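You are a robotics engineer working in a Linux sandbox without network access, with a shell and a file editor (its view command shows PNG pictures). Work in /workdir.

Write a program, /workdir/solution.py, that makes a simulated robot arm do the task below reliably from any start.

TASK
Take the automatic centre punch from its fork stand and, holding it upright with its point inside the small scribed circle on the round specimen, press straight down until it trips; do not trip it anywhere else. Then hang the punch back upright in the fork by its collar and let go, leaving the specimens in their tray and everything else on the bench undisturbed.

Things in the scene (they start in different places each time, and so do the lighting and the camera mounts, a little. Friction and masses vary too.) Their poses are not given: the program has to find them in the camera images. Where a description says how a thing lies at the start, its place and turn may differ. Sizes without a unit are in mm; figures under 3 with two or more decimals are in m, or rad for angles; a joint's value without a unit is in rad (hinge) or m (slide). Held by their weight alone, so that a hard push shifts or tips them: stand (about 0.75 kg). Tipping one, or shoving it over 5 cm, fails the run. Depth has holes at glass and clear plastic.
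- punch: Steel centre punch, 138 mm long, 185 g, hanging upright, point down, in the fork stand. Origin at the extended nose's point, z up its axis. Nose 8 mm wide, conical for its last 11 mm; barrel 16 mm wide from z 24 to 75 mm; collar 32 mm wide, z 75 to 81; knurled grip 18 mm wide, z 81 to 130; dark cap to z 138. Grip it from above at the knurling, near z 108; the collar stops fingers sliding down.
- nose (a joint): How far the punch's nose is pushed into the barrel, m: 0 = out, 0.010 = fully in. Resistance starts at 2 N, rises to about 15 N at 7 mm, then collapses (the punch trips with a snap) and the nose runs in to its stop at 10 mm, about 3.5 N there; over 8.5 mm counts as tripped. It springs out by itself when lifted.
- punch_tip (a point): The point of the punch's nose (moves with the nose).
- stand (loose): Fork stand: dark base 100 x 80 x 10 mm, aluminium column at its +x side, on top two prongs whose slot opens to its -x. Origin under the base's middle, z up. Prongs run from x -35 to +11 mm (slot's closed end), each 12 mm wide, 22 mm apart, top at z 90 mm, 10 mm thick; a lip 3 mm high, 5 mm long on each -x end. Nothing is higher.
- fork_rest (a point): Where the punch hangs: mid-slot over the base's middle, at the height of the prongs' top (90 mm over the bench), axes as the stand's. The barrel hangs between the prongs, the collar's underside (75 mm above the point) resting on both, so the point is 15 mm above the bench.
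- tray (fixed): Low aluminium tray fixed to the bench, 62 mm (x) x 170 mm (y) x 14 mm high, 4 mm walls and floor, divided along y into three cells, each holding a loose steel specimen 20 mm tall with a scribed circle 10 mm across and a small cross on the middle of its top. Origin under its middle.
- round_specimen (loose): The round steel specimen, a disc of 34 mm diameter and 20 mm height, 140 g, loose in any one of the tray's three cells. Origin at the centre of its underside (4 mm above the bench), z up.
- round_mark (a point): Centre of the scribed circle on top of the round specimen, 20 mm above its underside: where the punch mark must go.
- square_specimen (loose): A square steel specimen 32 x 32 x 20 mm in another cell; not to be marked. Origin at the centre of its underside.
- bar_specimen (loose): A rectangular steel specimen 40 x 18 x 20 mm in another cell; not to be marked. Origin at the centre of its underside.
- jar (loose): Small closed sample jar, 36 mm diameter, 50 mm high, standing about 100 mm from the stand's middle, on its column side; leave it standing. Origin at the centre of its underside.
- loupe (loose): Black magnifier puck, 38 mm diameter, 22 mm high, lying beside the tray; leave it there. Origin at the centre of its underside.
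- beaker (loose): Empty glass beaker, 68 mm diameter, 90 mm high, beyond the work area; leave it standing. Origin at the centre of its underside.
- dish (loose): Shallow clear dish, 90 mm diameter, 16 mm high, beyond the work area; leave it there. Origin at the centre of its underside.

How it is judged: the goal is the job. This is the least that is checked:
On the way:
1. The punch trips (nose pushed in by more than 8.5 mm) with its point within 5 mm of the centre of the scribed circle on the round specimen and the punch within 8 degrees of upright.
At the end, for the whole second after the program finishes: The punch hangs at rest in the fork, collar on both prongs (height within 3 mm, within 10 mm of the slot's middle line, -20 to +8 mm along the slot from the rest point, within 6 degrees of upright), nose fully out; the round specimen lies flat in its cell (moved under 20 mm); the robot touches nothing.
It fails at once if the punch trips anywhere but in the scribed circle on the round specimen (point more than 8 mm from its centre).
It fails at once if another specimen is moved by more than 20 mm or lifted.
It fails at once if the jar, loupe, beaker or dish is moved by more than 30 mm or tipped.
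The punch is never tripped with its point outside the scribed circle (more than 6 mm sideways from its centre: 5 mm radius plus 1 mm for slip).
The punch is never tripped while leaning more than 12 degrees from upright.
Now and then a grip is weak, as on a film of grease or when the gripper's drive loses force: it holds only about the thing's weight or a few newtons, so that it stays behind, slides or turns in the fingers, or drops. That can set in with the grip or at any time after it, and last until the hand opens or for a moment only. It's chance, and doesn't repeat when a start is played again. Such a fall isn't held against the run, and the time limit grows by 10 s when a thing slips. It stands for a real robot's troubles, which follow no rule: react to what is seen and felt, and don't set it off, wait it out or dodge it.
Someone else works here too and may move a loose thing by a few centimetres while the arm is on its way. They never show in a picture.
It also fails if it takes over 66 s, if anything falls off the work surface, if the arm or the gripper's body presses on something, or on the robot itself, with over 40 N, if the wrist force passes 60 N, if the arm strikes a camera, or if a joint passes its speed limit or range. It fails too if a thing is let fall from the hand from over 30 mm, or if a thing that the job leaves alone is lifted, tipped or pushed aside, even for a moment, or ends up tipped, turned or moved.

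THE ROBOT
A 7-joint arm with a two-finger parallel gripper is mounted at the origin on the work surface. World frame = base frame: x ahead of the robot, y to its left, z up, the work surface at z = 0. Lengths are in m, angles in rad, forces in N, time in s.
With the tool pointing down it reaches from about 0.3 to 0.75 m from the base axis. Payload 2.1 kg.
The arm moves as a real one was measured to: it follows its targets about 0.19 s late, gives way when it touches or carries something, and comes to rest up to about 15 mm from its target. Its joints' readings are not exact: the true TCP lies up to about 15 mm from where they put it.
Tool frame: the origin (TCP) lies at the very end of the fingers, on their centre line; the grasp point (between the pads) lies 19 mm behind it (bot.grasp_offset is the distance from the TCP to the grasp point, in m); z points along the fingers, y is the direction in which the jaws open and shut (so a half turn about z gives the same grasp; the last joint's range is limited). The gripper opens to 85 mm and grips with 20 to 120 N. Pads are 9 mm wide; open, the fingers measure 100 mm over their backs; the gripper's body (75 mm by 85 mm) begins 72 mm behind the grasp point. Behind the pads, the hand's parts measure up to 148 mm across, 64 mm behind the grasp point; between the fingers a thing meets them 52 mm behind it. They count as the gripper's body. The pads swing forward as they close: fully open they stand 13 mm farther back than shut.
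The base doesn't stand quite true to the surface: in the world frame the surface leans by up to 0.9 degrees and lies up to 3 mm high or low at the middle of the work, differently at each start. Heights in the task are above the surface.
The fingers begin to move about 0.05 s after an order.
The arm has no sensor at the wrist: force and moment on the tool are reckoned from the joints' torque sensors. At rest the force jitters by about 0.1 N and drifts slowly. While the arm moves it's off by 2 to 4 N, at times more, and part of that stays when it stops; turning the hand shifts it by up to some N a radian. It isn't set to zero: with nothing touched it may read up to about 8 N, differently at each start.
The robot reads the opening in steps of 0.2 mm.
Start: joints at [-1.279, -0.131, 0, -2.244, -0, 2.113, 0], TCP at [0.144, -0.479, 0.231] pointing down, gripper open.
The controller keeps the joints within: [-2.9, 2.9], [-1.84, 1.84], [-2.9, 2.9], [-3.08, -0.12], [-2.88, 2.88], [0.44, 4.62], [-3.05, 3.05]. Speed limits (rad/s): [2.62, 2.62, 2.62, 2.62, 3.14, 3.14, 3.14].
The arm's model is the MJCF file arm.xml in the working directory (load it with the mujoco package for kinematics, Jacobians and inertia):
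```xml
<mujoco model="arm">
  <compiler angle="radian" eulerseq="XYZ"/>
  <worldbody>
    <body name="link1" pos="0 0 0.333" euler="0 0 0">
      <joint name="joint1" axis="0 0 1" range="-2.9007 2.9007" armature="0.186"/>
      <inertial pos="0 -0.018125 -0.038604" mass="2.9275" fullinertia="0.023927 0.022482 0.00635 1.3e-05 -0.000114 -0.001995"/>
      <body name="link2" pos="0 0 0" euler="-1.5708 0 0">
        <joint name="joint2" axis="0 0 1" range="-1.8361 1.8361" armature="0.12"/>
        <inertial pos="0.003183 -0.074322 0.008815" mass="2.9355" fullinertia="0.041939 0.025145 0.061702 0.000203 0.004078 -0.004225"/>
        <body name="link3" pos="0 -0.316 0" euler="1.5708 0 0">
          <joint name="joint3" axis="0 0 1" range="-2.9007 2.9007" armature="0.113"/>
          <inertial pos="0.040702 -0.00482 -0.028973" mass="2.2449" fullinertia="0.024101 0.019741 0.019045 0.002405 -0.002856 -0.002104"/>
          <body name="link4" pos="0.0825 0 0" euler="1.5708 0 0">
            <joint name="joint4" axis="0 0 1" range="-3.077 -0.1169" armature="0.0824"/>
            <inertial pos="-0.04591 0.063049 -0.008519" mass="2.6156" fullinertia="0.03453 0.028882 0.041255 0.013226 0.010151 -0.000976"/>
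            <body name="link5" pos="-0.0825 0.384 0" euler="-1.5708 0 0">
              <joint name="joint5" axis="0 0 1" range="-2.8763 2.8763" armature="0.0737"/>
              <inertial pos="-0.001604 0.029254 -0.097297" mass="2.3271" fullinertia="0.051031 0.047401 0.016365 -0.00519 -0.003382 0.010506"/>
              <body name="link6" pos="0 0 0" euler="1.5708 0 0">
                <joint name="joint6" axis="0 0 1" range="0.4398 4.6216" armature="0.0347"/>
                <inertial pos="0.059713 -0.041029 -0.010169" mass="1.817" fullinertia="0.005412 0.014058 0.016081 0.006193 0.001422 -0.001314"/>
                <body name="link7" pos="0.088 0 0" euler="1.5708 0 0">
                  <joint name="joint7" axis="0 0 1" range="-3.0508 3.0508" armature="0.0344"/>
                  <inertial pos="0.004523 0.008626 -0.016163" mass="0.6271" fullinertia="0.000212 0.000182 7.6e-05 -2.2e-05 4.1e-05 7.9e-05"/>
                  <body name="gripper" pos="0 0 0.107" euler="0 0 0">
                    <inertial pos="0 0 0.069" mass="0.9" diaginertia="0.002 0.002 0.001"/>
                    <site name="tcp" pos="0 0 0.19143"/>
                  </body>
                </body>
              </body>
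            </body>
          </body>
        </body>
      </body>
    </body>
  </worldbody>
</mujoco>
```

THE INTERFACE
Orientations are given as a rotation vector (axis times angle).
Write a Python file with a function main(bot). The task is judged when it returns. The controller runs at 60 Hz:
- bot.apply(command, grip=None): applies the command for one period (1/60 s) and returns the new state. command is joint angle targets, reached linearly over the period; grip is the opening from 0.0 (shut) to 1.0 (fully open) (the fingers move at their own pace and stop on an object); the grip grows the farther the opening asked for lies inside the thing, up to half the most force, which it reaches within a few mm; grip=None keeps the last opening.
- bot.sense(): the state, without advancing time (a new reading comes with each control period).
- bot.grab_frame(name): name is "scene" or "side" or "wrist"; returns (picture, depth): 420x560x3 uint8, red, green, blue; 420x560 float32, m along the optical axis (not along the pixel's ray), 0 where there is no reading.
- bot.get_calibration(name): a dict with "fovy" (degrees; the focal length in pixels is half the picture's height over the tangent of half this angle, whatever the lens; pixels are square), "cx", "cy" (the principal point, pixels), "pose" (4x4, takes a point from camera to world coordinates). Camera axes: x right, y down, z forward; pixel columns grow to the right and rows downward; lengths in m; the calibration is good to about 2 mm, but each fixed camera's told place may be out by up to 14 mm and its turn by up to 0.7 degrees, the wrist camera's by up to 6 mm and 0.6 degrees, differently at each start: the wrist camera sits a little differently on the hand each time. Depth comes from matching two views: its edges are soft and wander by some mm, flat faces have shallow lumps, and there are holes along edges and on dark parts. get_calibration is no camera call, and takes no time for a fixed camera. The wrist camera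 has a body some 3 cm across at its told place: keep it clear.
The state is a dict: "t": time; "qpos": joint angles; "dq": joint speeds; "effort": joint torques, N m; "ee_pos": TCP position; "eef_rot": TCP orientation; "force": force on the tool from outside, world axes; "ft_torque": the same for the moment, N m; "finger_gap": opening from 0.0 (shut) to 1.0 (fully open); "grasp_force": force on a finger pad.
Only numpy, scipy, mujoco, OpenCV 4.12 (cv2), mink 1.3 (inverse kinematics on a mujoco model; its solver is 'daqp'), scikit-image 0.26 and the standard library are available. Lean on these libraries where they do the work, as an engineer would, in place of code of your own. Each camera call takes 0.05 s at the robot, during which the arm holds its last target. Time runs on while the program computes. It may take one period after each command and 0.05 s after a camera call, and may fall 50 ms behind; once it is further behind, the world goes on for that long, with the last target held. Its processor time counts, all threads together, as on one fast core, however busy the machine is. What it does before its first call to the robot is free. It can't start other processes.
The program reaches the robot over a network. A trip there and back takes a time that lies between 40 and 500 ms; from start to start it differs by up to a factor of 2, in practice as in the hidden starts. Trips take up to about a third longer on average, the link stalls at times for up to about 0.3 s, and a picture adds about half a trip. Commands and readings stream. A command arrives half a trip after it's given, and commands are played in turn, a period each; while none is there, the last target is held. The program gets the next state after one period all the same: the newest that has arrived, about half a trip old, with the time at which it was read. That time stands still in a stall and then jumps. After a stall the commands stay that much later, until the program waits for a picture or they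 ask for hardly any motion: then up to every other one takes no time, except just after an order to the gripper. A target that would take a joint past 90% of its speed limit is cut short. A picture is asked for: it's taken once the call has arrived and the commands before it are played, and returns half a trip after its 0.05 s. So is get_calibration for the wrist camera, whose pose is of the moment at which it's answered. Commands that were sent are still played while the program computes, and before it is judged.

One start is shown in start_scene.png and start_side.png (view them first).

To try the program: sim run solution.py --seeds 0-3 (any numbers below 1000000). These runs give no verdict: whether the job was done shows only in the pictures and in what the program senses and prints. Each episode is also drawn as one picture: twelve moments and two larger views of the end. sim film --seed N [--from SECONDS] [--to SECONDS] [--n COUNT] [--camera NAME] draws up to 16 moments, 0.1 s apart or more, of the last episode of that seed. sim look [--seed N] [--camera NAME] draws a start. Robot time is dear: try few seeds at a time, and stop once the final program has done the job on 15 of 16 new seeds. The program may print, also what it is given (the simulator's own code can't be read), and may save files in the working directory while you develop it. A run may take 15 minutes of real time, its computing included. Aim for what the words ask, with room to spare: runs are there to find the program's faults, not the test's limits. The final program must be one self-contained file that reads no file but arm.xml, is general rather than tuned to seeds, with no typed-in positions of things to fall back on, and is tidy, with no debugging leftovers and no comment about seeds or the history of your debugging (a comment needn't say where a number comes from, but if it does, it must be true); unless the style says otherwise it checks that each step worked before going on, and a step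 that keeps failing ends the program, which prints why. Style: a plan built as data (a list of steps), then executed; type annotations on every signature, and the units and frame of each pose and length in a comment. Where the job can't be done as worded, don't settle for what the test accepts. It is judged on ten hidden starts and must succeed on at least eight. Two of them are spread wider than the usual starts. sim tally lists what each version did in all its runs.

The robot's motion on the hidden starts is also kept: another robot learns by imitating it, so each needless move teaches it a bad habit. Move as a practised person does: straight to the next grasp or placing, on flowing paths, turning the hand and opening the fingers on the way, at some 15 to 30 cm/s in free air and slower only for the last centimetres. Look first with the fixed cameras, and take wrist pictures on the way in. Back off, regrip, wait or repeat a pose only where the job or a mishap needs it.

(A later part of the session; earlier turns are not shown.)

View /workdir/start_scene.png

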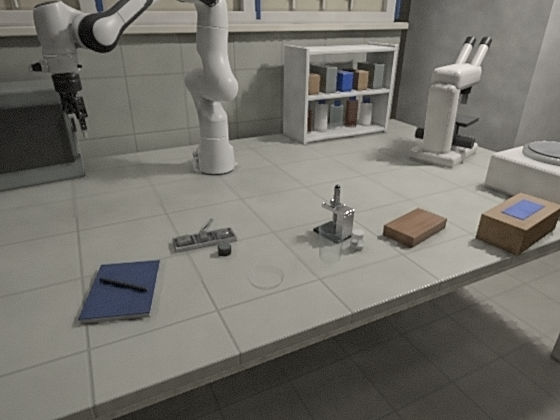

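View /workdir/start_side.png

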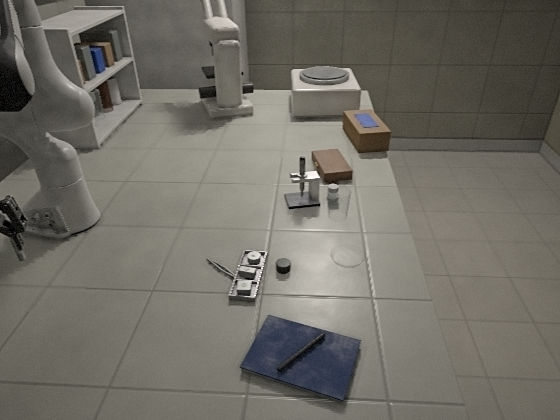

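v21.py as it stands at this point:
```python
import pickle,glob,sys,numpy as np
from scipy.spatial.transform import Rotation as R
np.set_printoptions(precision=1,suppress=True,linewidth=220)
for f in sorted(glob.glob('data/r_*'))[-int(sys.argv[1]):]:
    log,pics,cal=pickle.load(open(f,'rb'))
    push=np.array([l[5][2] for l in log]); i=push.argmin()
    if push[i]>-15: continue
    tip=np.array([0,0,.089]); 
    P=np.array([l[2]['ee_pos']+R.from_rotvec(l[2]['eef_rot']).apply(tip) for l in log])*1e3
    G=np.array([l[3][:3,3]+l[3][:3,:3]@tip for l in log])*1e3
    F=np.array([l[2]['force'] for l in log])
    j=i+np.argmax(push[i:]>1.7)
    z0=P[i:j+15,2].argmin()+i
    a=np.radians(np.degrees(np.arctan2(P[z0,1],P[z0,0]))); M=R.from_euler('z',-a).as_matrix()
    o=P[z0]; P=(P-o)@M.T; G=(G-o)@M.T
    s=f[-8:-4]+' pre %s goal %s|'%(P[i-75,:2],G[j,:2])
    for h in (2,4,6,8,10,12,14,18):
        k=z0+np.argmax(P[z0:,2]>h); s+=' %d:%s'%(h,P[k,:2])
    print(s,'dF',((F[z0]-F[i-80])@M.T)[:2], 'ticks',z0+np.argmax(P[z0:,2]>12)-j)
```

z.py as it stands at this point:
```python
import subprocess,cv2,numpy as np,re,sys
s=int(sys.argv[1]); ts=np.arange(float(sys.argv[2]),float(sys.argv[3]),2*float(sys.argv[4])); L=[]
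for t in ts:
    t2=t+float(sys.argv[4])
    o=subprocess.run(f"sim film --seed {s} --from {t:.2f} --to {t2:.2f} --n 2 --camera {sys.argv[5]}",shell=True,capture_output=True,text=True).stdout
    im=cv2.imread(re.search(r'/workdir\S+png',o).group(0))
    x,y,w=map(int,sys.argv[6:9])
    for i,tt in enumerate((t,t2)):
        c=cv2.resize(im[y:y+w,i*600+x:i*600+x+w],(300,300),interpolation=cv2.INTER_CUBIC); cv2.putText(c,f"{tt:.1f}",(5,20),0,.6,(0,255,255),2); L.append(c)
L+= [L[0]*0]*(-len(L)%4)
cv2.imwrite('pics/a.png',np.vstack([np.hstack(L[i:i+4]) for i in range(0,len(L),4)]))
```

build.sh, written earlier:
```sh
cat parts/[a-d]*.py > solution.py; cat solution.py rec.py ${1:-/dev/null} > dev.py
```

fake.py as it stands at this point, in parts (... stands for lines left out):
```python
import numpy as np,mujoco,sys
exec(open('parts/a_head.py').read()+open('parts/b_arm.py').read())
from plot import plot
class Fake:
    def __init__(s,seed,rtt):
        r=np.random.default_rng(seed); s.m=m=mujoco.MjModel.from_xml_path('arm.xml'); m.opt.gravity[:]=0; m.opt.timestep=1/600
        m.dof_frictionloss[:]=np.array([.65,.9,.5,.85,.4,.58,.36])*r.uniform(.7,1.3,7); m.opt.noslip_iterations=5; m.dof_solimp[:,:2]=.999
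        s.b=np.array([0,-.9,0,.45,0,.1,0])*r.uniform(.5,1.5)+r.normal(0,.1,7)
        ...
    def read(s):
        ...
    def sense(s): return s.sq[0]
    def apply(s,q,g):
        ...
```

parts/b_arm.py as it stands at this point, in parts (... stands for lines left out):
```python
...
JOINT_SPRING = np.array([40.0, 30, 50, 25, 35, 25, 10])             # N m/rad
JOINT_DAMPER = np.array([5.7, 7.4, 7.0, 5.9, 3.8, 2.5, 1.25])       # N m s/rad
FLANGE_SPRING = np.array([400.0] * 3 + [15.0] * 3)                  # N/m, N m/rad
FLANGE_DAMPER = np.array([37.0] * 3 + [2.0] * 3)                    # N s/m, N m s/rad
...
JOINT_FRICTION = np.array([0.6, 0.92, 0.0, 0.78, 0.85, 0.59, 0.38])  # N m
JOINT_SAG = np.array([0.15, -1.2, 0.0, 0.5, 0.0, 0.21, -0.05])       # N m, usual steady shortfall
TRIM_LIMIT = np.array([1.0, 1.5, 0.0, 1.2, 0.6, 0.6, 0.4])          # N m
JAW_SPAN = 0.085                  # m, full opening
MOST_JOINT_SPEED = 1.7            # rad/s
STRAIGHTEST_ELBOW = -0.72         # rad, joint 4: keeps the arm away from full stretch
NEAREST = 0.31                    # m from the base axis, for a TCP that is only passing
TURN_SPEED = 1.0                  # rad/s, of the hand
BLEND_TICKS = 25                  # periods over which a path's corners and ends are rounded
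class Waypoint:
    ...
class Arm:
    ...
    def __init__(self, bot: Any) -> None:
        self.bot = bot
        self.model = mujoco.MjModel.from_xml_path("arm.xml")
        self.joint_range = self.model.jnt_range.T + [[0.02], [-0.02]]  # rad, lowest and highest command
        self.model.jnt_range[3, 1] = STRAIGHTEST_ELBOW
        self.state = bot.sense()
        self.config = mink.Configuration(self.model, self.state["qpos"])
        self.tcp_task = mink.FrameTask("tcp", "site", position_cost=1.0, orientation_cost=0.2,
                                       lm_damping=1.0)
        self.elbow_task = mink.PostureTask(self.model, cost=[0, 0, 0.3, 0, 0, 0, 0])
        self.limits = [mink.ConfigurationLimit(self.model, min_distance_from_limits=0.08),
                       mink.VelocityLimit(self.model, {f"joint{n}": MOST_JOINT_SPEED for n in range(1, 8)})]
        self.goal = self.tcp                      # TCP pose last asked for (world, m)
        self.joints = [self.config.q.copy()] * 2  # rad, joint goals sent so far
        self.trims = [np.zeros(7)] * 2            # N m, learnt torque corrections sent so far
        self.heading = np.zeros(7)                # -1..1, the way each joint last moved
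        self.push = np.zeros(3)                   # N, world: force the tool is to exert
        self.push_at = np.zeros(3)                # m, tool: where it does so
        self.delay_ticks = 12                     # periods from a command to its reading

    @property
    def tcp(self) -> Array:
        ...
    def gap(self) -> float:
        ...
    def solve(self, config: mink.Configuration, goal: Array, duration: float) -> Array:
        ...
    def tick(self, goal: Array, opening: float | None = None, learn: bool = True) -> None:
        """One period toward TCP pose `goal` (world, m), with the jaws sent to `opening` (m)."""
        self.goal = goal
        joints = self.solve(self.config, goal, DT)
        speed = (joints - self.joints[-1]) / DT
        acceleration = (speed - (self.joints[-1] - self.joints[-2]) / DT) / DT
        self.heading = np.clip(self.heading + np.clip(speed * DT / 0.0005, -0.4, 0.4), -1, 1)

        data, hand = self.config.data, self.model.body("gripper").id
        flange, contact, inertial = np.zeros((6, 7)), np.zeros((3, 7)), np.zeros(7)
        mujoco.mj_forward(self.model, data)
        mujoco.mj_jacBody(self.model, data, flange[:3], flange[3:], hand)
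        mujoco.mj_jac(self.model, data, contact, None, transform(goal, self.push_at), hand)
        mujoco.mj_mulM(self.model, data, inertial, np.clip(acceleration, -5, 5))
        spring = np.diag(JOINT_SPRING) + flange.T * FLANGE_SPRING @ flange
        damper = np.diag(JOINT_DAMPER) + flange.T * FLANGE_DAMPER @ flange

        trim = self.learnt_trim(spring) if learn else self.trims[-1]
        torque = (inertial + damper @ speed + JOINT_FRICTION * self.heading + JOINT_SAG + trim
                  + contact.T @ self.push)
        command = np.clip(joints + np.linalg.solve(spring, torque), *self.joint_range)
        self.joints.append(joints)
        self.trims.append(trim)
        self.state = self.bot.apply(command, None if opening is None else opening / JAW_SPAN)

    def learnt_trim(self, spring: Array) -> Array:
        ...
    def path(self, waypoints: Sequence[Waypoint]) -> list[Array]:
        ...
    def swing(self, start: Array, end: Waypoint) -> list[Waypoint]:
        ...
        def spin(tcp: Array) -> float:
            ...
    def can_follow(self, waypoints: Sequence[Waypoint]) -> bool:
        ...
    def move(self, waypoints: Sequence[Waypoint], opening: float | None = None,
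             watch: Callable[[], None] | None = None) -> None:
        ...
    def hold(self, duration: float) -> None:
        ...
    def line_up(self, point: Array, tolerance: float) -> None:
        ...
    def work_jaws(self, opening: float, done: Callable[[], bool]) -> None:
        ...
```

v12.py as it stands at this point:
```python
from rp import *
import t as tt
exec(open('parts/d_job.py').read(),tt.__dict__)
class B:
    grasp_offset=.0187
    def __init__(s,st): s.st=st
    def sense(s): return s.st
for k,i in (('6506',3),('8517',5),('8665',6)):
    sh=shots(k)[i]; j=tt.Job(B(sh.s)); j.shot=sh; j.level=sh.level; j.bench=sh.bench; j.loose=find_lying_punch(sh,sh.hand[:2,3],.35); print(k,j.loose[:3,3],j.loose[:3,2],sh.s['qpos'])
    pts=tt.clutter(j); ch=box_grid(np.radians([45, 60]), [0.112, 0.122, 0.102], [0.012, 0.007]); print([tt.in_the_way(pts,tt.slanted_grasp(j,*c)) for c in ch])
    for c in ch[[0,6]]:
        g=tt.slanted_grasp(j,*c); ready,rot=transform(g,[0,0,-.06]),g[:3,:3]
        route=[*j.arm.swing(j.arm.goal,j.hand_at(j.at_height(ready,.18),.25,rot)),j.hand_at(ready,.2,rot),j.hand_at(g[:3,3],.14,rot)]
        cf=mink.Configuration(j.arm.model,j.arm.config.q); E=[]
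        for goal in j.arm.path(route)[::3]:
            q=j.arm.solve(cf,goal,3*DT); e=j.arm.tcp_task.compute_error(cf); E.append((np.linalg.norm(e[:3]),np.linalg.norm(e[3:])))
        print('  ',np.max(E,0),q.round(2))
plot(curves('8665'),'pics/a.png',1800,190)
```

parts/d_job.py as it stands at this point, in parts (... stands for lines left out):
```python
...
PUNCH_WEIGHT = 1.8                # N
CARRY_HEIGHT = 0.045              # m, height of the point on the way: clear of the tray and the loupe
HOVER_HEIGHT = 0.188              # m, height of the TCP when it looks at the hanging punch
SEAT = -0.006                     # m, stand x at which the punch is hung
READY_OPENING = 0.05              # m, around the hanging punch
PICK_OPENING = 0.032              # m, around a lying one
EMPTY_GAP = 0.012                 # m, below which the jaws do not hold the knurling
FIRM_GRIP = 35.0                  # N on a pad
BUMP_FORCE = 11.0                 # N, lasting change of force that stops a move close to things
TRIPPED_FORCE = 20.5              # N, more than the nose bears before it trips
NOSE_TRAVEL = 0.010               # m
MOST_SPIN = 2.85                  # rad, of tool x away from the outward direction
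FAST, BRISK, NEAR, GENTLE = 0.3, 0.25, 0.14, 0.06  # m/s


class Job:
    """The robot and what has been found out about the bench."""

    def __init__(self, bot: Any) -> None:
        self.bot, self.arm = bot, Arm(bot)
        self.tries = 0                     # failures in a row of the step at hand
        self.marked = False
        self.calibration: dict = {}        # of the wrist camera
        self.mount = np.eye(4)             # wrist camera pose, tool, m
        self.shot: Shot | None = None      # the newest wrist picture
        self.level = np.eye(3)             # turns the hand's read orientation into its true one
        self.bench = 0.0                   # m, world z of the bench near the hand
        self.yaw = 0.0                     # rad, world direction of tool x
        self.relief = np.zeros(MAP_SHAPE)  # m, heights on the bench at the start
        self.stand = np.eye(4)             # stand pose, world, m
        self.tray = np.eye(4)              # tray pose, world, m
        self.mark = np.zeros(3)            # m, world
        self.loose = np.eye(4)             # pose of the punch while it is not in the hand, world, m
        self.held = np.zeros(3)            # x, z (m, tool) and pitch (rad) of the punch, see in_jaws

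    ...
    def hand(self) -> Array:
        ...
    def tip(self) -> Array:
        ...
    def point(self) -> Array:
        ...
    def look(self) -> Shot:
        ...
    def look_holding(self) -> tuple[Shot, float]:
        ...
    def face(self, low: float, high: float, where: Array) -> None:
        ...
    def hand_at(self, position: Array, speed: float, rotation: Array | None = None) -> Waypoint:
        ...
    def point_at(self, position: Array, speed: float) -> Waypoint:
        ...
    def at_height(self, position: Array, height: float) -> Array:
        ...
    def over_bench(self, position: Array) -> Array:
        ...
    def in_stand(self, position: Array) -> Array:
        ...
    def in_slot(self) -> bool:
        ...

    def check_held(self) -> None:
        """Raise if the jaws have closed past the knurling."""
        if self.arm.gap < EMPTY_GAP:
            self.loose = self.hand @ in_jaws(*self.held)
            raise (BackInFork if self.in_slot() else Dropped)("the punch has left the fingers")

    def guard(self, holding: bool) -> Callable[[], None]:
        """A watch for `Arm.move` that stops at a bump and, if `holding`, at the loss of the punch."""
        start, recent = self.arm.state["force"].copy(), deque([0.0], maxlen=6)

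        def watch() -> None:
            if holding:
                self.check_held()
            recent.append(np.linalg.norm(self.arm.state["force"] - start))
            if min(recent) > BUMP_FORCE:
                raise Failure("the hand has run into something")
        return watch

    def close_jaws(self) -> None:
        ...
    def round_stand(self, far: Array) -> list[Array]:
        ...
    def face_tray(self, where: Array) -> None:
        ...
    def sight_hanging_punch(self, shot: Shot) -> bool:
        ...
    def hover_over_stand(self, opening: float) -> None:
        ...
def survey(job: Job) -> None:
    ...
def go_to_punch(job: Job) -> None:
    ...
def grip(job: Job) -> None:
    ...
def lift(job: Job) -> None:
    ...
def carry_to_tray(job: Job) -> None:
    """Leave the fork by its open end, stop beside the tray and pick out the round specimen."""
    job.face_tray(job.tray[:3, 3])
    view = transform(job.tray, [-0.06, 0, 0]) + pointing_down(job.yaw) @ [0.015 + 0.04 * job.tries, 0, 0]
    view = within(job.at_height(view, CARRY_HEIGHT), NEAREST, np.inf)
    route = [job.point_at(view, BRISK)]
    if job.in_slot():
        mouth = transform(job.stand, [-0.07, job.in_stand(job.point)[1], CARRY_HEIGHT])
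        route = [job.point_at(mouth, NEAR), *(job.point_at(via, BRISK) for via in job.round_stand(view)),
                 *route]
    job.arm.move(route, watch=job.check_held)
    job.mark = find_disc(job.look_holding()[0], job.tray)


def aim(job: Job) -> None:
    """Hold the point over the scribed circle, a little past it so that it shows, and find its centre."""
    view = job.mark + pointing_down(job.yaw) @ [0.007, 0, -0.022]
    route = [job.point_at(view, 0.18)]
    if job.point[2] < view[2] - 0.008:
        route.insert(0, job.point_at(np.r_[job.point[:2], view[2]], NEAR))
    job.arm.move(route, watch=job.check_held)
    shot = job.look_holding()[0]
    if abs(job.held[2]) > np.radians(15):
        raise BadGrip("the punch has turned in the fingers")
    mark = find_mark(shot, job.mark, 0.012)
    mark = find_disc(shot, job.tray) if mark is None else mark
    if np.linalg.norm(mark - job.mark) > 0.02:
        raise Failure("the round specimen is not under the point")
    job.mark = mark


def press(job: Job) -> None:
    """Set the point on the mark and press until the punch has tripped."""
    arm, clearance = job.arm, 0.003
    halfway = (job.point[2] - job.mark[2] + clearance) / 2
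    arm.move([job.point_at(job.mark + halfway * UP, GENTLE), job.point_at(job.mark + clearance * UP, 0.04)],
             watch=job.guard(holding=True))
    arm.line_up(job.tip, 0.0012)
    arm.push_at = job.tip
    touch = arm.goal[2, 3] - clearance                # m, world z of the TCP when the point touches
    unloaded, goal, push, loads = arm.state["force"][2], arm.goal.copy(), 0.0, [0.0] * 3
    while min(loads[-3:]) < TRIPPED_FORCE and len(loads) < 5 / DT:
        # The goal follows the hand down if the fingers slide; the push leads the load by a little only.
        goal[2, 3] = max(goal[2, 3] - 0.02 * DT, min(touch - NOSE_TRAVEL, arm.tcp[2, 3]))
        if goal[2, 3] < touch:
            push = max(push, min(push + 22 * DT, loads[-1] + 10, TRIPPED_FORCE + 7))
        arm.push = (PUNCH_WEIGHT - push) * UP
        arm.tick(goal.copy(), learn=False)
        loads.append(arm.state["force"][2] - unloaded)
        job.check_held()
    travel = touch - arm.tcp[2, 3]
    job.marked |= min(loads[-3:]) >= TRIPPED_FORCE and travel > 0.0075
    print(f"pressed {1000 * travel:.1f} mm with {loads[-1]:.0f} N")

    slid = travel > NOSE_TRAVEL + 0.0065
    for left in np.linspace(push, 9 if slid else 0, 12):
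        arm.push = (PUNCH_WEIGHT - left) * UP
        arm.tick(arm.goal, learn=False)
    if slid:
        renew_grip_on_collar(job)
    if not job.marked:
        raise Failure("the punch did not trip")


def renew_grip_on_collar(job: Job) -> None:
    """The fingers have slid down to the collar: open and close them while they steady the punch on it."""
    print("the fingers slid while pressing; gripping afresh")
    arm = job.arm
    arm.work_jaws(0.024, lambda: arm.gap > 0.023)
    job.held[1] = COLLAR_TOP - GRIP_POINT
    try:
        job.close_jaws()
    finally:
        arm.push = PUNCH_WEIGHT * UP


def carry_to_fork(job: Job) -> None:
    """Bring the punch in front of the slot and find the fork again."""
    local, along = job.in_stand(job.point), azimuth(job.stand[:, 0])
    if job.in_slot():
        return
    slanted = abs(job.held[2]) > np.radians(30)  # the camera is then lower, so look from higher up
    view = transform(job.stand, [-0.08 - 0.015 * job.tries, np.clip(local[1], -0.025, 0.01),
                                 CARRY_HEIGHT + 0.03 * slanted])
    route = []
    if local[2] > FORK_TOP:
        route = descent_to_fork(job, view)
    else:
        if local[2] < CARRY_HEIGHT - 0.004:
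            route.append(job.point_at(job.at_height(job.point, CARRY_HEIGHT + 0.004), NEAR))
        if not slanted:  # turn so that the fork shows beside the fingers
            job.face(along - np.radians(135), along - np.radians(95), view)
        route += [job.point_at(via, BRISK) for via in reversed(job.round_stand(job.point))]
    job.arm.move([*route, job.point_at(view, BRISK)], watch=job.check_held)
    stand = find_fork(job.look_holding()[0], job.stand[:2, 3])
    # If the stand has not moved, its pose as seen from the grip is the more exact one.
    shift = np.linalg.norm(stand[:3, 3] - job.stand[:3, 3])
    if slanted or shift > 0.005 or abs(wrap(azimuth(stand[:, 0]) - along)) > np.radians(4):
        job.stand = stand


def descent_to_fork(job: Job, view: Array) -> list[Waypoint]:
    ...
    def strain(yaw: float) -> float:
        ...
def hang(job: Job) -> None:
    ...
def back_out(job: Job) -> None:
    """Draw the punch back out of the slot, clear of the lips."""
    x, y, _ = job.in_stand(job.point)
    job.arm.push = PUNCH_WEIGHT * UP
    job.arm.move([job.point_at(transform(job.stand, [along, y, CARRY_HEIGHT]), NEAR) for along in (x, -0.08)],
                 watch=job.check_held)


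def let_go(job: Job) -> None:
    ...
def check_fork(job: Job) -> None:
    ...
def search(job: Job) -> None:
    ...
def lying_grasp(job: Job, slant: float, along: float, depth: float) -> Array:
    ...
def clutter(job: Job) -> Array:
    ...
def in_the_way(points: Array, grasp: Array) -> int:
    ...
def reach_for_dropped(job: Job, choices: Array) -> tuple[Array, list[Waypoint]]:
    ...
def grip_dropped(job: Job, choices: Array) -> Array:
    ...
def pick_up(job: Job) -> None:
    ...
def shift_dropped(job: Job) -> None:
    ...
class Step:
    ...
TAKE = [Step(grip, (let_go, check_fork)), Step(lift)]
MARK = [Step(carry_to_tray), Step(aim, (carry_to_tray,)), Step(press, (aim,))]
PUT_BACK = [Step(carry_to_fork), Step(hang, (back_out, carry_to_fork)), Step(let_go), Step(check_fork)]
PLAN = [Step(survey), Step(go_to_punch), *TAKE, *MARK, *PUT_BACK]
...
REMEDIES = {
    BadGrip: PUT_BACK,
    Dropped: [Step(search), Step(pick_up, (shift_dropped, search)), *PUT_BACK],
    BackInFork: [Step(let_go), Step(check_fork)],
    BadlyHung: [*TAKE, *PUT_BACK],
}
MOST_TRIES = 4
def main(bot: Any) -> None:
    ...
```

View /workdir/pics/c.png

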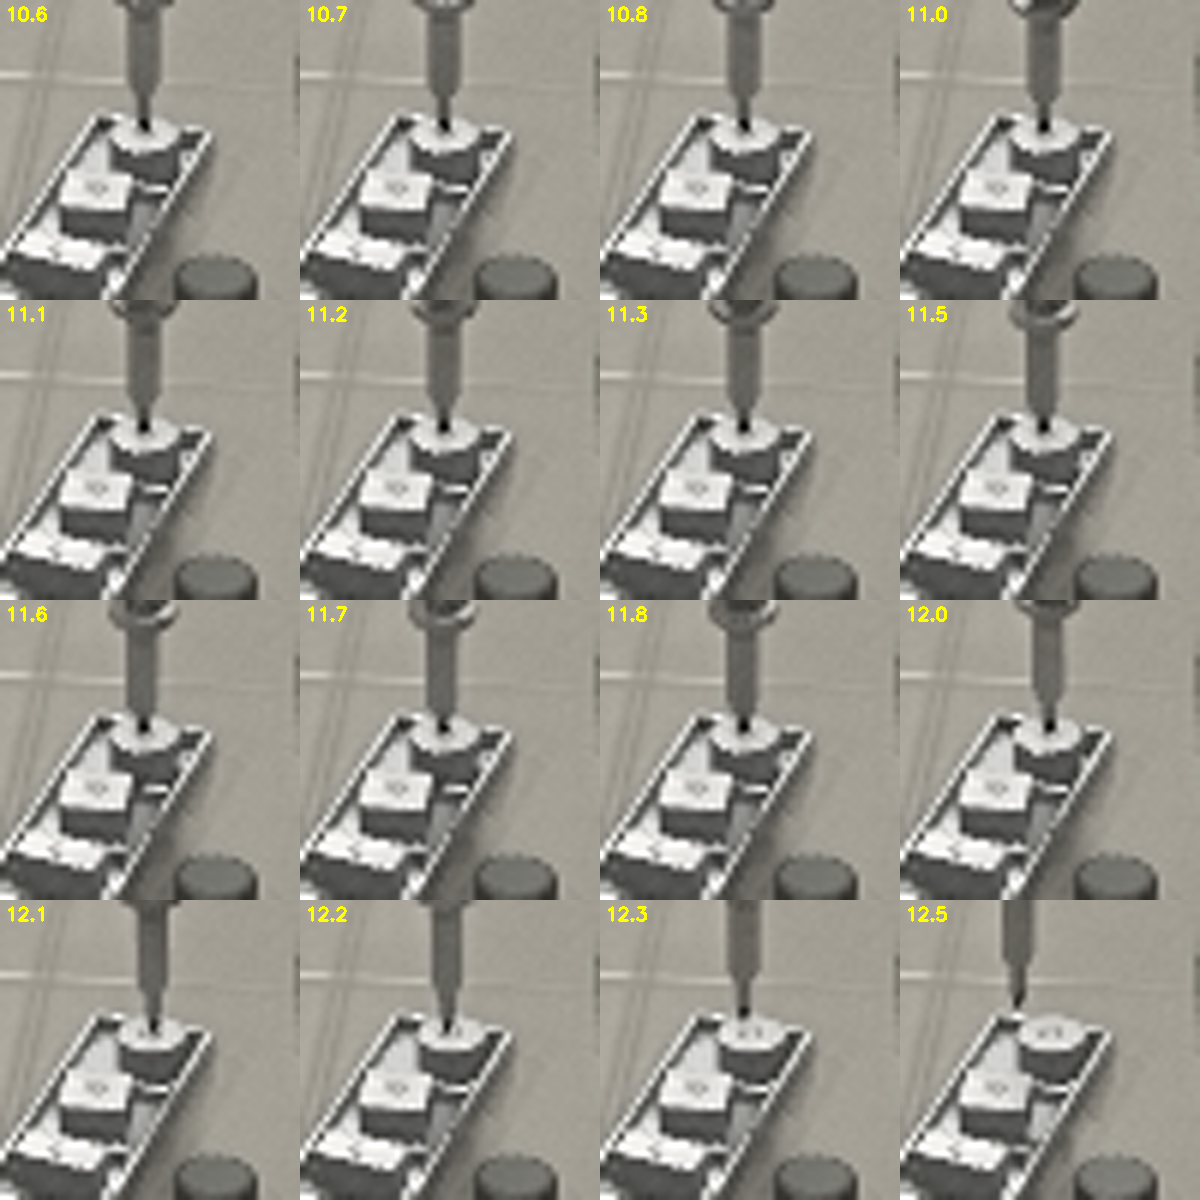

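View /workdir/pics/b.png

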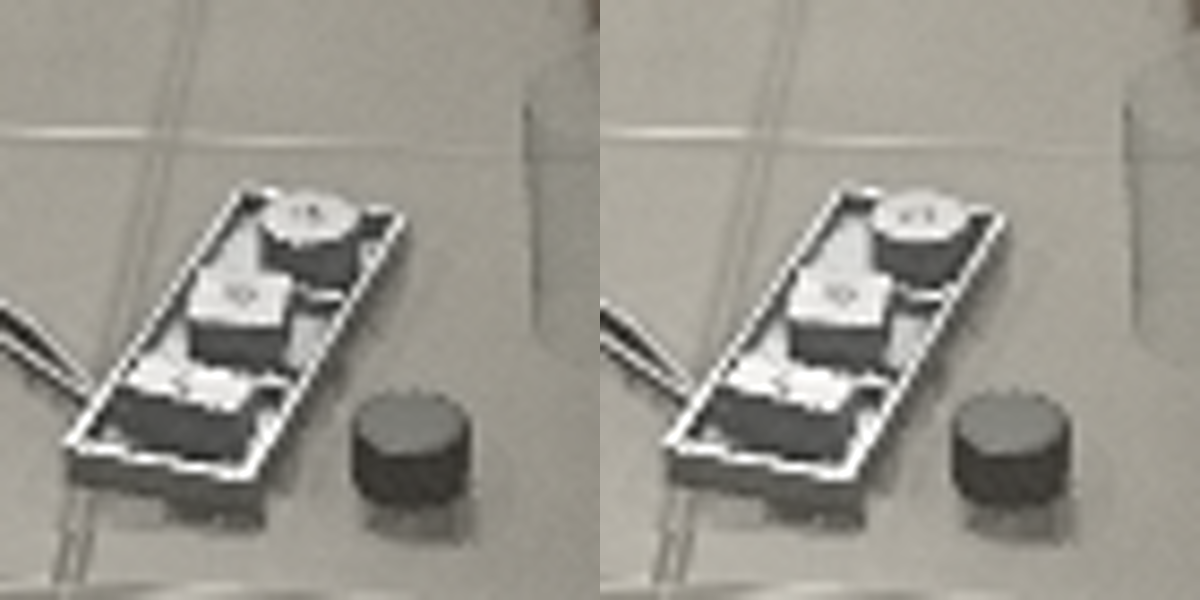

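```bash
cd /workdir && sim run dev.py --seeds 102 | head -12; python v21.py 1; cat > v22.py <<'E'
import pickle,glob,sys,numpy as np
from scipy.spatial.transform import Rotation as R
np.set_printoptions(precision=2,suppress=True,linewidth=250,floatmode='fixed',sign=' ')
f=sorted(glob.glob('data/r_*'))[-int(sys.argv[1])]
log,pics,cal=pickle.load(open(f,'rb'))
push=np.array([l[5][2] for l in log]); i=push.argmin(); tip=np.array([0,0,.089])
P=np.array([l[2]['ee_pos']+R.from_rotvec(l[2]['eef_rot']).apply(tip) for l in log])*1e3
G=np.array([l[3][:3,3]+l[3][:3,:3]@tip for l in log])*1e3
o=G[i].copy(); print(o, log[i][6]); M=R.from_euler('z',-np.arctan2(o[1],o[0])).as_matrix()
for k in list(range(i-90,i,10))+list(range(i,i+50,2)):
    l=log[k]; print(k-i,'G',M@(G[k]-o),'P',M@(P[k]-o),'push %.0f'%push[k],'F',M@l[2]['force'],'dq246',(l[2]['qpos']-log[i][6])[[1,3,5]]*1e3,'trim',l[4][[1,3,5]],'h',l[7][[1,3,5]])
E
python v22.py 1
```

```text
seed 102: ran (18.95 s, 0.45 s of it while the program computed)
  peaks (forces smoothed over 0.04 s; joint_speed as a share of its limit): {'wrist_N': 23.91, 'joint_speed': 0.41}
  printed:
    pressed 15.9 mm with 25 N
    the punch hangs at -4.8, -0.4, 0.1 mm from its rest
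    17.5 s, done: the specimen is marked and the punch hangs in its fork
    data/r_1799216011_0423.pkl t=17.5
seed 102 drawn, picture: /workdir/pics/film_58_102.png
1 run
0423 pre [ 1.3 -0.3] goal [ 1.5 -0.3]| 2:[ 3.2 -0. ] 4:[ 3.2 -0. ] 6:[ 3.2 -0. ] 8:[ 3.2 -0. ] 10:[ 3.9 -0. ] 12:[ 4.7 -0. ] 14:[ 5.5 -0. ] 18:[ 1.4 -0.1] dF [-2.1 -1.1] ticks 21
[ 630.47  129.44   14.62] [ 0.21  0.41  0.00 -1.88 -0.01  2.31  2.24]
-90 G [-0.01 -0.01 20.16] P [-1.46 -0.62 25.31] push 2 F [ 1.72 -0.17 -0.72] dq246 [-39.64  10.80 -51.14] trim [-0.25  0.12  0.05] h [ 1.00 -1.00  1.00]
-80 G [  0.00   0.00  17.35] P [-0.36  0.01 19.26] push 2 F [ 1.65  0.46 -1.47] dq246 [-28.63  10.54 -39.45] trim [-0.25  0.16  0.06] h [ 1.00 -1.00  1.00]
-70 G [  0.00   0.00  15.89] P [-0.13 -0.03 17.56] push 2 F [ 1.42  0.16 -1.41] dq246 [-25.91   9.84 -35.72] trim [-0.24  0.16  0.06] h [ 1.00 -1.00  1.00]
-60 G [  0.00   0.00  12.56] P [-0.05 -0.05 15.71] push -0 F [ 1.48  0.12 -1.35] dq246 [-23.30   8.55 -31.56] trim [-0.24  0.16  0.06] h [ 1.00 -1.00  1.00]
-50 G [ 0.00  0.00  9.22] P [-0.12 -0.01 12.87] push -4 F [ 1.24 -0.20  3.24] dq246 [-19.12   7.04 -26.25] trim [-0.24  0.16  0.06] h [ 1.00 -1.00  1.00]
-40 G [ 0.00  0.00  5.89] P [-0.34 -0.00 11.04] push -8 F [ 1.43  0.04  6.70] dq246 [-16.99   5.15 -22.32] trim [-0.24  0.16  0.06] h [ 1.00 -1.00  1.00]
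-30 G [ 0.00  0.00  4.22] P [-0.76  0.11  5.16] push -11 F [  1.04   0.18  10.79] dq246 [ -8.88   1.18 -11.03] trim [-0.24  0.16  0.06] h [ 1.00 -1.00  1.00]
-20 G [ 0.00  0.00  4.09] P [-0.80  0.16  4.00] push -15 F [ 1.62 -0.14 13.17] dq246 [-6.98  0.91 -9.18] trim [-0.24  0.16  0.06] h [ 0.94 -0.98  0.92]
-10 G [ 0.00  0.00  3.04] P [-1.07  0.17  2.88] push -19 F [ 2.67 -0.37 15.15] dq246 [-5.40  0.36 -7.75] trim [-0.24  0.16  0.06] h [ 1.00 -1.00  1.00]
0 G [ 0.00  0.00  0.00] P [-1.22  0.24 -1.66] push -22 F [-0.92 -0.63 23.09] dq246 [ 1.53 -1.65  0.57] trim [-0.24  0.16  0.06] h [ 1.00 -1.00  1.00]
2 G [ 0.00  0.00  0.00] P [-1.25  0.29 -1.67] push -20 F [-0.65 -0.92 25.95] dq246 [ 1.49 -1.78  0.64] trim [-0.24  0.16  0.06] h [ 1.00 -1.00  1.00]
4 G [ 0.00  0.00  0.00] P [-1.47  0.30 -1.80] push -15 F [-0.71 -0.98 26.34] dq246 [ 1.40 -2.17  0.60] trim [-0.24  0.16  0.06] h [ 1.00 -1.00  1.00]
6 G [ 0.00  0.00  0.00] P [-1.43  0.29 -1.76] push -11 F [-0.54 -0.77 24.68] dq246 [ 1.38 -2.13  0.62] trim [-0.24  0.16  0.06] h [ 1.00 -1.00  1.00]
8 G [ 0.00  0.00  0.00] P [-1.49  0.28 -1.81] push -7 F [-0.50 -0.63 25.17] dq246 [ 1.39 -2.22  0.61] trim [-0.24  0.16  0.06] h [ 1.00 -1.00  1.00]
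10 G [ 0.00  0.00  0.00] P [-1.40  0.29 -1.58] push -2 F [-0.12 -0.68 20.45] dq246 [ 0.97 -2.32  0.62] trim [-0.24  0.16  0.06] h [ 1.00 -1.00  1.00]
12 G [ 0.00  0.00  0.00] P [-1.44  0.30 -1.54] push 2 F [ 0.05 -0.49 21.93] dq246 [ 0.79 -2.49  0.63] trim [-0.24  0.16  0.06] h [ 1.00 -1.00  1.00]
14 G [-0.00  0.00  0.02] P [-1.31  0.28 -1.26] push 2 F [ 0.14 -0.52 16.21] dq246 [ 0.36 -2.48  0.61] trim [-0.31  0.23  0.08] h [ 0.95 -0.99  0.94]
16 G [-0.00  0.00  0.13] P [-1.19  0.26 -1.01] push 2 F [-0.21 -0.48 13.49] dq246 [-0.04 -2.48  0.60] trim [-0.35  0.28  0.09] h [ 0.60 -0.91  0.51]
18 G [-0.02  0.00  0.47] P [-1.02  0.30 -0.65] push 2 F [-0.36 -0.39  9.74] dq246 [-0.61 -2.50  0.60] trim [-0.38  0.31  0.09] h [-0.20 -0.65 -0.29]
20 G [-0.04  0.01  1.21] P [-1.02  0.30 -0.65] push 2 F [-0.36 -0.39  9.74] dq246 [-0.61 -2.50  0.60] trim [-0.38  0.33  0.10] h [-1.00 -0.10 -1.00]
22 G [-0.09  0.02  2.52] P [-1.02  0.30 -0.65] push 2 F [-0.36 -0.39  9.74] dq246 [-0.61 -2.50  0.60] trim [-0.39  0.35  0.10] h [-1.00  0.70 -1.00]
24 G [-0.17  0.03  4.49] P [-1.02  0.30 -0.65] push 2 F [-0.36 -0.39  9.74] dq246 [-0.61 -2.50  0.60] trim [-0.39  0.36  0.10] h [-1.00  1.00 -1.00]
26 G [-0.26  0.06  7.18] P [-1.02  0.30 -0.65] push 2 F [-0.36 -0.39  9.74] dq246 [-0.61 -2.50  0.60] trim [-0.40  0.37  0.10] h [-1.00  1.00 -1.00]
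28 G [-0.39  0.08 10.54] P [-1.02  0.30 -0.65] push 2 F [-0.36 -0.39  9.74] dq246 [-0.61 -2.50  0.60] trim [-0.40  0.38  0.11] h [-1.00  1.00 -1.00]
30 G [-0.54  0.11 14.45] P [ 1.68  0.27  6.29] push 2 F [-1.35 -1.33  5.99] dq246 [-11.68  -2.44  -1.55] trim [-0.42  0.41  0.11] h [-1.00  1.00 -1.00]
32 G [-0.78  0.07 18.71] P [ 2.41  0.27  8.61] push 2 F [-0.35 -1.58  2.35] dq246 [-15.45  -2.46  -2.70] trim [-0.29  0.33  0.07] h [-1.00  1.00 -1.00]
34 G [-1.24 -0.17 23.03] P [  3.57   0.27  11.41] push 2 F [ 1.41 -1.40 -1.94] dq246 [-19.87  -2.46  -3.21] trim [-0.10  0.23  0.00] h [-1.00  1.00 -1.00]
36 G [-2.14 -0.81 27.09] P [  3.90   0.32  12.12] push 2 F [ 0.34 -1.52 -2.67] dq246 [-20.98  -2.46  -3.23] trim [ 0.15  0.09 -0.07] h [-1.00  0.30 -1.00]
38 G [-3.68 -2.05 30.66] P [  3.96   0.31  12.27] push 2 F [ 0.75 -1.64 -3.65] dq246 [-21.20  -2.46  -3.28] trim [ 0.41 -0.06 -0.15] h [-1.00 -0.50 -1.00]
40 G [-6.04 -4.04 33.58] P [  3.21   0.31  12.05] push 2 F [ 0.93 -1.55 -4.44] dq246 [-21.19  -2.48  -5.19] trim [ 0.61 -0.17 -0.20] h [-1.00 -1.00 -1.00]
42 G [-9.31 -6.88 35.76] P [  2.20   0.26  12.01] push 2 F [ 1.25 -1.73 -4.18] dq246 [-21.52  -2.32  -8.32] trim [ 0.70 -0.21 -0.24] h [-1.00 -1.00 -0.60]
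44 G [-13.47 -10.56  37.23] P [  1.30   0.27  12.37] push 2 F [ 1.62 -2.22 -4.50] dq246 [-22.21  -1.63 -12.22] trim [ 0.74 -0.21 -0.25] h [-1.00 -1.00  0.20]
46 G [-18.43 -14.98  38.06] P [  0.61   0.23  13.37] push 2 F [ 1.57 -2.46 -4.94] dq246 [-23.57  -0.25 -17.12] trim [ 0.73 -0.19 -0.24] h [-1.00 -1.00  1.00]
48 G [-24.00 -19.95  38.41] P [  0.05   0.19  15.71] push 2 F [ 1.56 -2.34 -5.27] dq246 [-26.55   2.40 -24.85] trim [ 0.71 -0.16 -0.24] h [-1.00 -1.00  1.00]
```

```bash
cd /workdir && python - <<'E'
import subprocess,cv2,numpy as np,re
B=[]
for s in (30,31):
    o=subprocess.run(f"sim film --seed {s} --from 0 --to 37.2 --n 2 --camera side",shell=True,capture_output=True,text=True).stdout
    im=cv2.imread(re.search(r'/workdir\S+png',o).group(0))
    B.append(np.hstack([cv2.resize(im[150:370,i*600+180:i*600+430],None,fx=2.4,fy=2.4) for i in (0,1)]))
cv2.imwrite('pics/b.png',np.vstack(B))
E
```

View /workdir/pics/b.png

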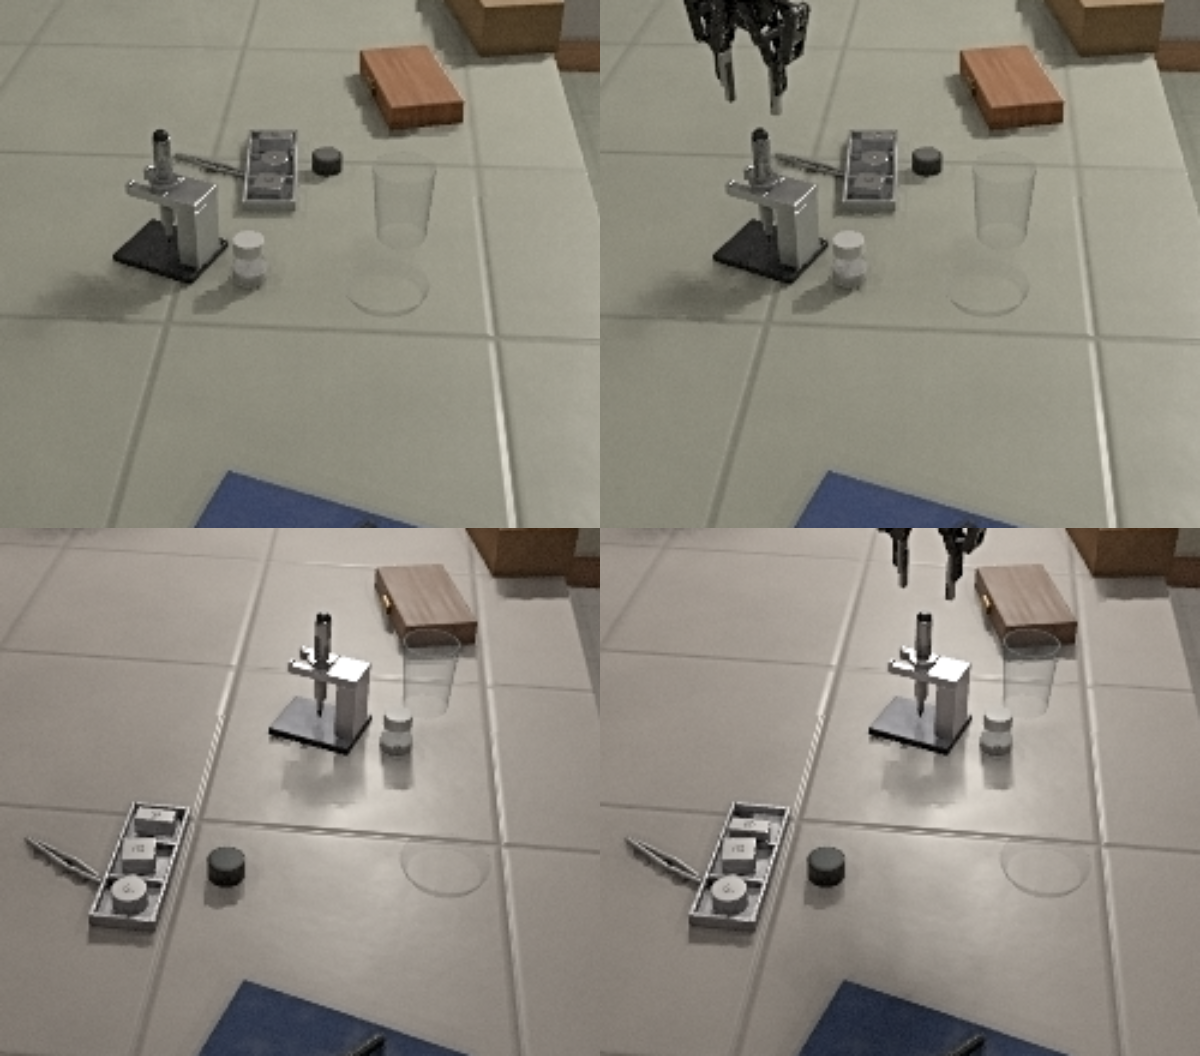

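```bash
cd /workdir && python z.py 31 8.0 10.3 0.15 side 170 200 150; cp pics/a.png pics/c.png; python z.py 31 10.5 18.4 0.5 side 170 200 150
```

View /workdir/pics/c.png

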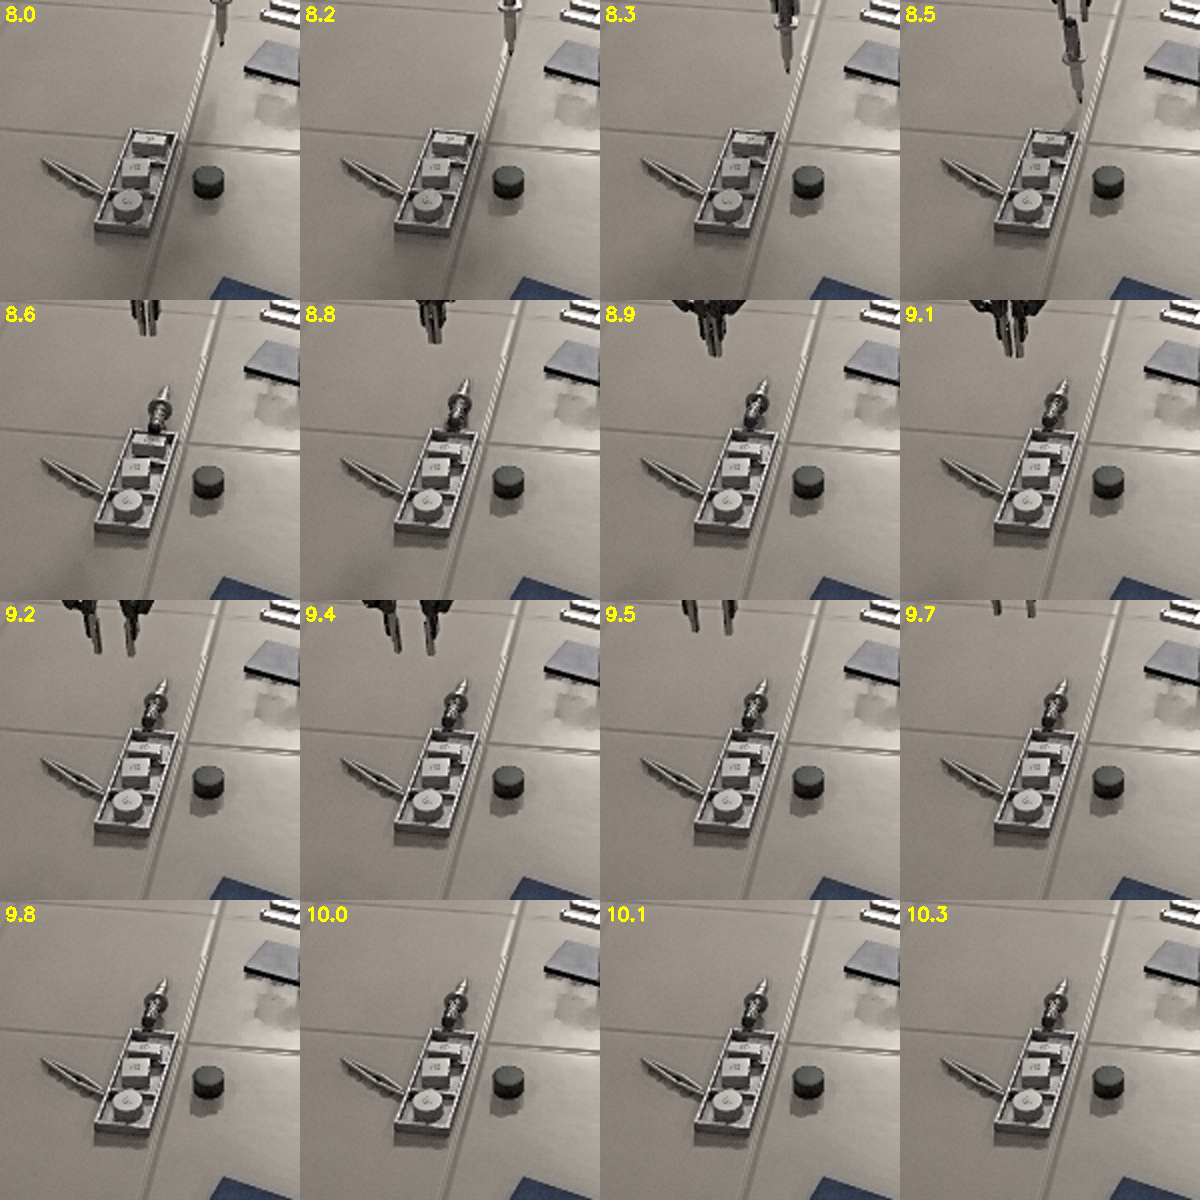

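```bash
cd /workdir && python - <<'E'
p='parts/b_arm.py'; s=open(p).read()
s=s.replace('''        self.delay_ticks = 12                     # periods from a command to its reading
''','''        self.delay_ticks = 12                     # periods from a command to its reading
        self.loaded_ticks = 0                     # periods for which readings still show a press
''')
s=s.replace('''        trim = self.learnt_trim(spring) if learn else self.trims[-1]
''','''        self.loaded_ticks = self.delay_ticks + 8 if self.push[2] < 0 else max(self.loaded_ticks - 1, 0)
        trim = self.learnt_trim(spring) if learn and not self.loaded_ticks else self.trims[-1]
''')
open(p,'w').write(s)
p='parts/d_job.py'; s=open(p).read()
s=s.replace('''NOSE_TRAVEL = 0.010               # m
''','''NOSE_TRAVEL = 0.010               # m
NOSE_SPRING = 3.0                 # N, with which the tripped nose pushes back out
''')
s=s.replace('''        self.loose = np.eye(4) ''','''        self.lift_off = -np.inf            # m, world z of the TCP at which the point leaves the mark
        self.loose = np.eye(4) ''')
s=s.replace('''    def guard(self, holding''','''    def watch_lift_off(self) -> None:
        """A watch for `Arm.move` that stops leaning on the sprung nose once the point is off the mark."""
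        if self.arm.goal[2, 3] > self.lift_off:
            self.arm.push, self.lift_off = PUNCH_WEIGHT * UP, -np.inf
        self.check_held()

    def guard(self, holding''')
s=s.replace('''    job.arm.move(route, watch=job.check_held)
    shot = job.look_holding()[0]
''','''    job.arm.move(route, watch=job.watch_lift_off)
    shot = job.look_holding()[0]
''')
s=s.replace('''    job.arm.move([*route, job.point_at(view, BRISK)], watch=job.check_held)''','''    job.arm.move([*route, job.point_at(view, BRISK)], watch=job.watch_lift_off)''')
s=s.replace('''    slid = travel > NOSE_TRAVEL + 0.0065
    for left in np.linspace(push, 9 if slid else 0, 12):''','''    slid = travel > NOSE_TRAVEL + 0.0065
    job.lift_off = arm.goal[2, 3] + NOSE_TRAVEL
    for left in np.linspace(push, 9 if slid else NOSE_SPRING, 12):''')
s=s.replace('''    finally:
        arm.push = PUNCH_WEIGHT * UP
''','''    finally:
        arm.push = (PUNCH_WEIGHT - NOSE_SPRING) * UP
''')
open(p,'w').write(s)
E
sh build.sh; sim run dev.py --seeds 102 | head -7; python v21.py 1; python v22.py 1 | tail -22
```

```text
seed 102: ran (18.83 s, 0.43 s of it while the program computed)
  peaks (forces smoothed over 0.04 s; joint_speed as a share of its limit): {'wrist_N': 24.23, 'joint_speed': 0.41}
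  printed:
    pressed 12.3 mm with 22 N
    the punch hangs at -5.4, -0.4, 0.1 mm from its rest
    17.4 s, done: the specimen is marked and the punch hangs in its fork
    data/r_1799216160_0423.pkl t=17.4
0423 pre [ 0.7 -0.2] goal [ 0.7 -0.1]| 2:[ 1.3 -0. ] 4:[ 1.3 -0. ] 6:[ 1.3 -0. ] 8:[ 1.3 -0. ] 10:[ 1.3 -0. ] 12:[ 1.1 -0.1] 14:[ 1.  -0.1] 18:[-1.4 -0.1] dF [-1.7 -1.2] ticks 6
6 G [ 0.00  0.00  0.00] P [-1.08  0.17 -1.28] push -12 F [-0.50 -1.03 28.85] dq246 [ 0.57 -2.33  1.13] trim [-0.24  0.16  0.06] h [ 1.00 -1.00  1.00]
8 G [ 0.00  0.00  0.00] P [-1.10  0.17 -1.27] push -8 F [ 0.11 -0.99 25.14] dq246 [ 0.53 -2.35  1.09] trim [-0.24  0.16  0.06] h [ 1.00 -1.00  1.00]
10 G [ 0.00  0.00  0.00] P [-0.93  0.17 -0.98] push -5 F [ 0.35 -0.97 20.03] dq246 [ 0.11 -2.31  1.11] trim [-0.24  0.16  0.06] h [ 1.00 -1.00  1.00]
12 G [ 0.00  0.00  0.00] P [-1.02  0.15 -0.99] push -1 F [ 0.15 -0.78 21.56] dq246 [-0.01 -2.51  1.09] trim [-0.24  0.16  0.06] h [ 1.00 -1.00  1.00]
14 G [-0.00  0.00  0.02] P [-0.91  0.17 -0.80] push -1 F [ 0.21 -0.67 18.23] dq246 [-0.29 -2.49  1.11] trim [-0.24  0.16  0.06] h [ 0.95 -0.99  0.94]
16 G [-0.00  0.00  0.13] P [-0.73  0.18 -0.45] push -1 F [ 0.16 -0.54 13.92] dq246 [-0.82 -2.47  1.12] trim [-0.24  0.16  0.06] h [ 0.61 -0.89  0.50]
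18 G [-0.01  0.00  0.47] P [-0.60  0.16 -0.18] push -1 F [ 0.19 -0.57 10.59] dq246 [-1.25 -2.47  1.10] trim [-0.24  0.16  0.06] h [-0.19 -0.60 -0.30]
20 G [-0.03  0.01  1.21] P [-0.48  0.14  0.08] push -1 F [-0.15 -0.52  8.12] dq246 [-1.65 -2.47  1.09] trim [-0.24  0.16  0.06] h [-0.99  0.05 -1.00]
22 G [-0.07  0.01  2.52] P [-0.36  0.17  0.33] push -1 F [ 1.11 -0.82  5.60] dq246 [-2.06 -2.49  1.09] trim [-0.24  0.16  0.06] h [-1.00  0.85 -1.00]
24 G [-0.13  0.02  4.49] P [-0.36  0.17  0.33] push -1 F [ 1.11 -0.82  5.60] dq246 [-2.06 -2.49  1.09] trim [-0.24  0.16  0.06] h [-1.00  1.00 -1.00]
26 G [-0.20  0.03  7.18] P [-0.36  0.17  0.33] push -1 F [ 1.11 -0.82  5.60] dq246 [-2.06 -2.49  1.09] trim [-0.24  0.16  0.06] h [-1.00  1.00 -1.00]
28 G [-0.30  0.04 10.54] P [-0.36  0.17  0.33] push -1 F [ 1.11 -0.82  5.60] dq246 [-2.06 -2.49  1.09] trim [-0.24  0.16  0.06] h [-1.00  1.00 -1.00]
30 G [-0.44  0.03 14.43] P [-0.36  0.17  0.33] push 2 F [ 1.11 -0.82  5.60] dq246 [-2.06 -2.49  1.09] trim [-0.24  0.16  0.06] h [-1.00  1.00 -1.00]
32 G [-0.76 -0.13 18.60] P [-0.36  0.17  0.33] push 2 F [ 1.11 -0.82  5.60] dq246 [-2.06 -2.49  1.09] trim [-0.24  0.16  0.06] h [-1.00  1.00 -1.00]
34 G [-1.43 -0.61 22.73] P [ 0.19  0.13  9.05] push 2 F [ 0.83 -1.42  1.93] dq246 [-15.36   1.12 -13.58] trim [-0.24  0.16  0.06] h [-1.00  0.60 -1.00]
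36 G [-2.66 -1.61 26.50] P [  0.03   0.12  11.58] push 2 F [ 2.14 -1.26 -2.35] dq246 [-19.72   1.46 -17.94] trim [-0.24  0.16  0.06] h [-1.00 -0.20 -1.00]
38 G [-4.66 -3.30 29.68] P [-0.15  0.10 14.37] push 2 F [ 1.38 -1.50 -2.74] dq246 [-24.74   1.46 -22.38] trim [-0.24  0.16  0.06] h [-1.00 -1.00 -1.00]
40 G [-7.55 -5.82 32.15] P [-0.31  0.14 15.22] push 2 F [ 1.20 -1.53 -3.05] dq246 [-26.32   1.46 -24.01] trim [-0.24  0.16  0.06] h [-1.00 -1.00 -1.00]
42 G [-11.37  -9.18  33.89] P [-0.51  0.12 15.70] push 2 F [ 1.13 -1.63 -3.59] dq246 [-27.26   1.46 -25.29] trim [-0.24  0.16  0.06] h [-1.00 -1.00 -0.20]
44 G [-16.03 -13.33  34.95] P [-0.93  0.12 15.72] push 2 F [ 1.33 -1.61 -4.26] dq246 [-27.48   1.46 -26.53] trim [-0.16  0.16  0.04] h [-1.00 -1.00  0.60]
46 G [-21.38 -18.10  35.47] P [-1.52  0.09 15.72] push 2 F [ 1.51 -1.77 -4.48] dq246 [-27.68   1.60 -28.44] trim [-0.10  0.17  0.03] h [-1.00 -1.00  1.00]
48 G [-27.21 -23.32  35.61] P [-2.15  0.10 16.11] push 2 F [ 1.49 -2.16 -5.29] dq246 [-28.33   2.20 -31.45] trim [-0.10  0.20  0.04] h [-1.00 -1.00  1.00]
```

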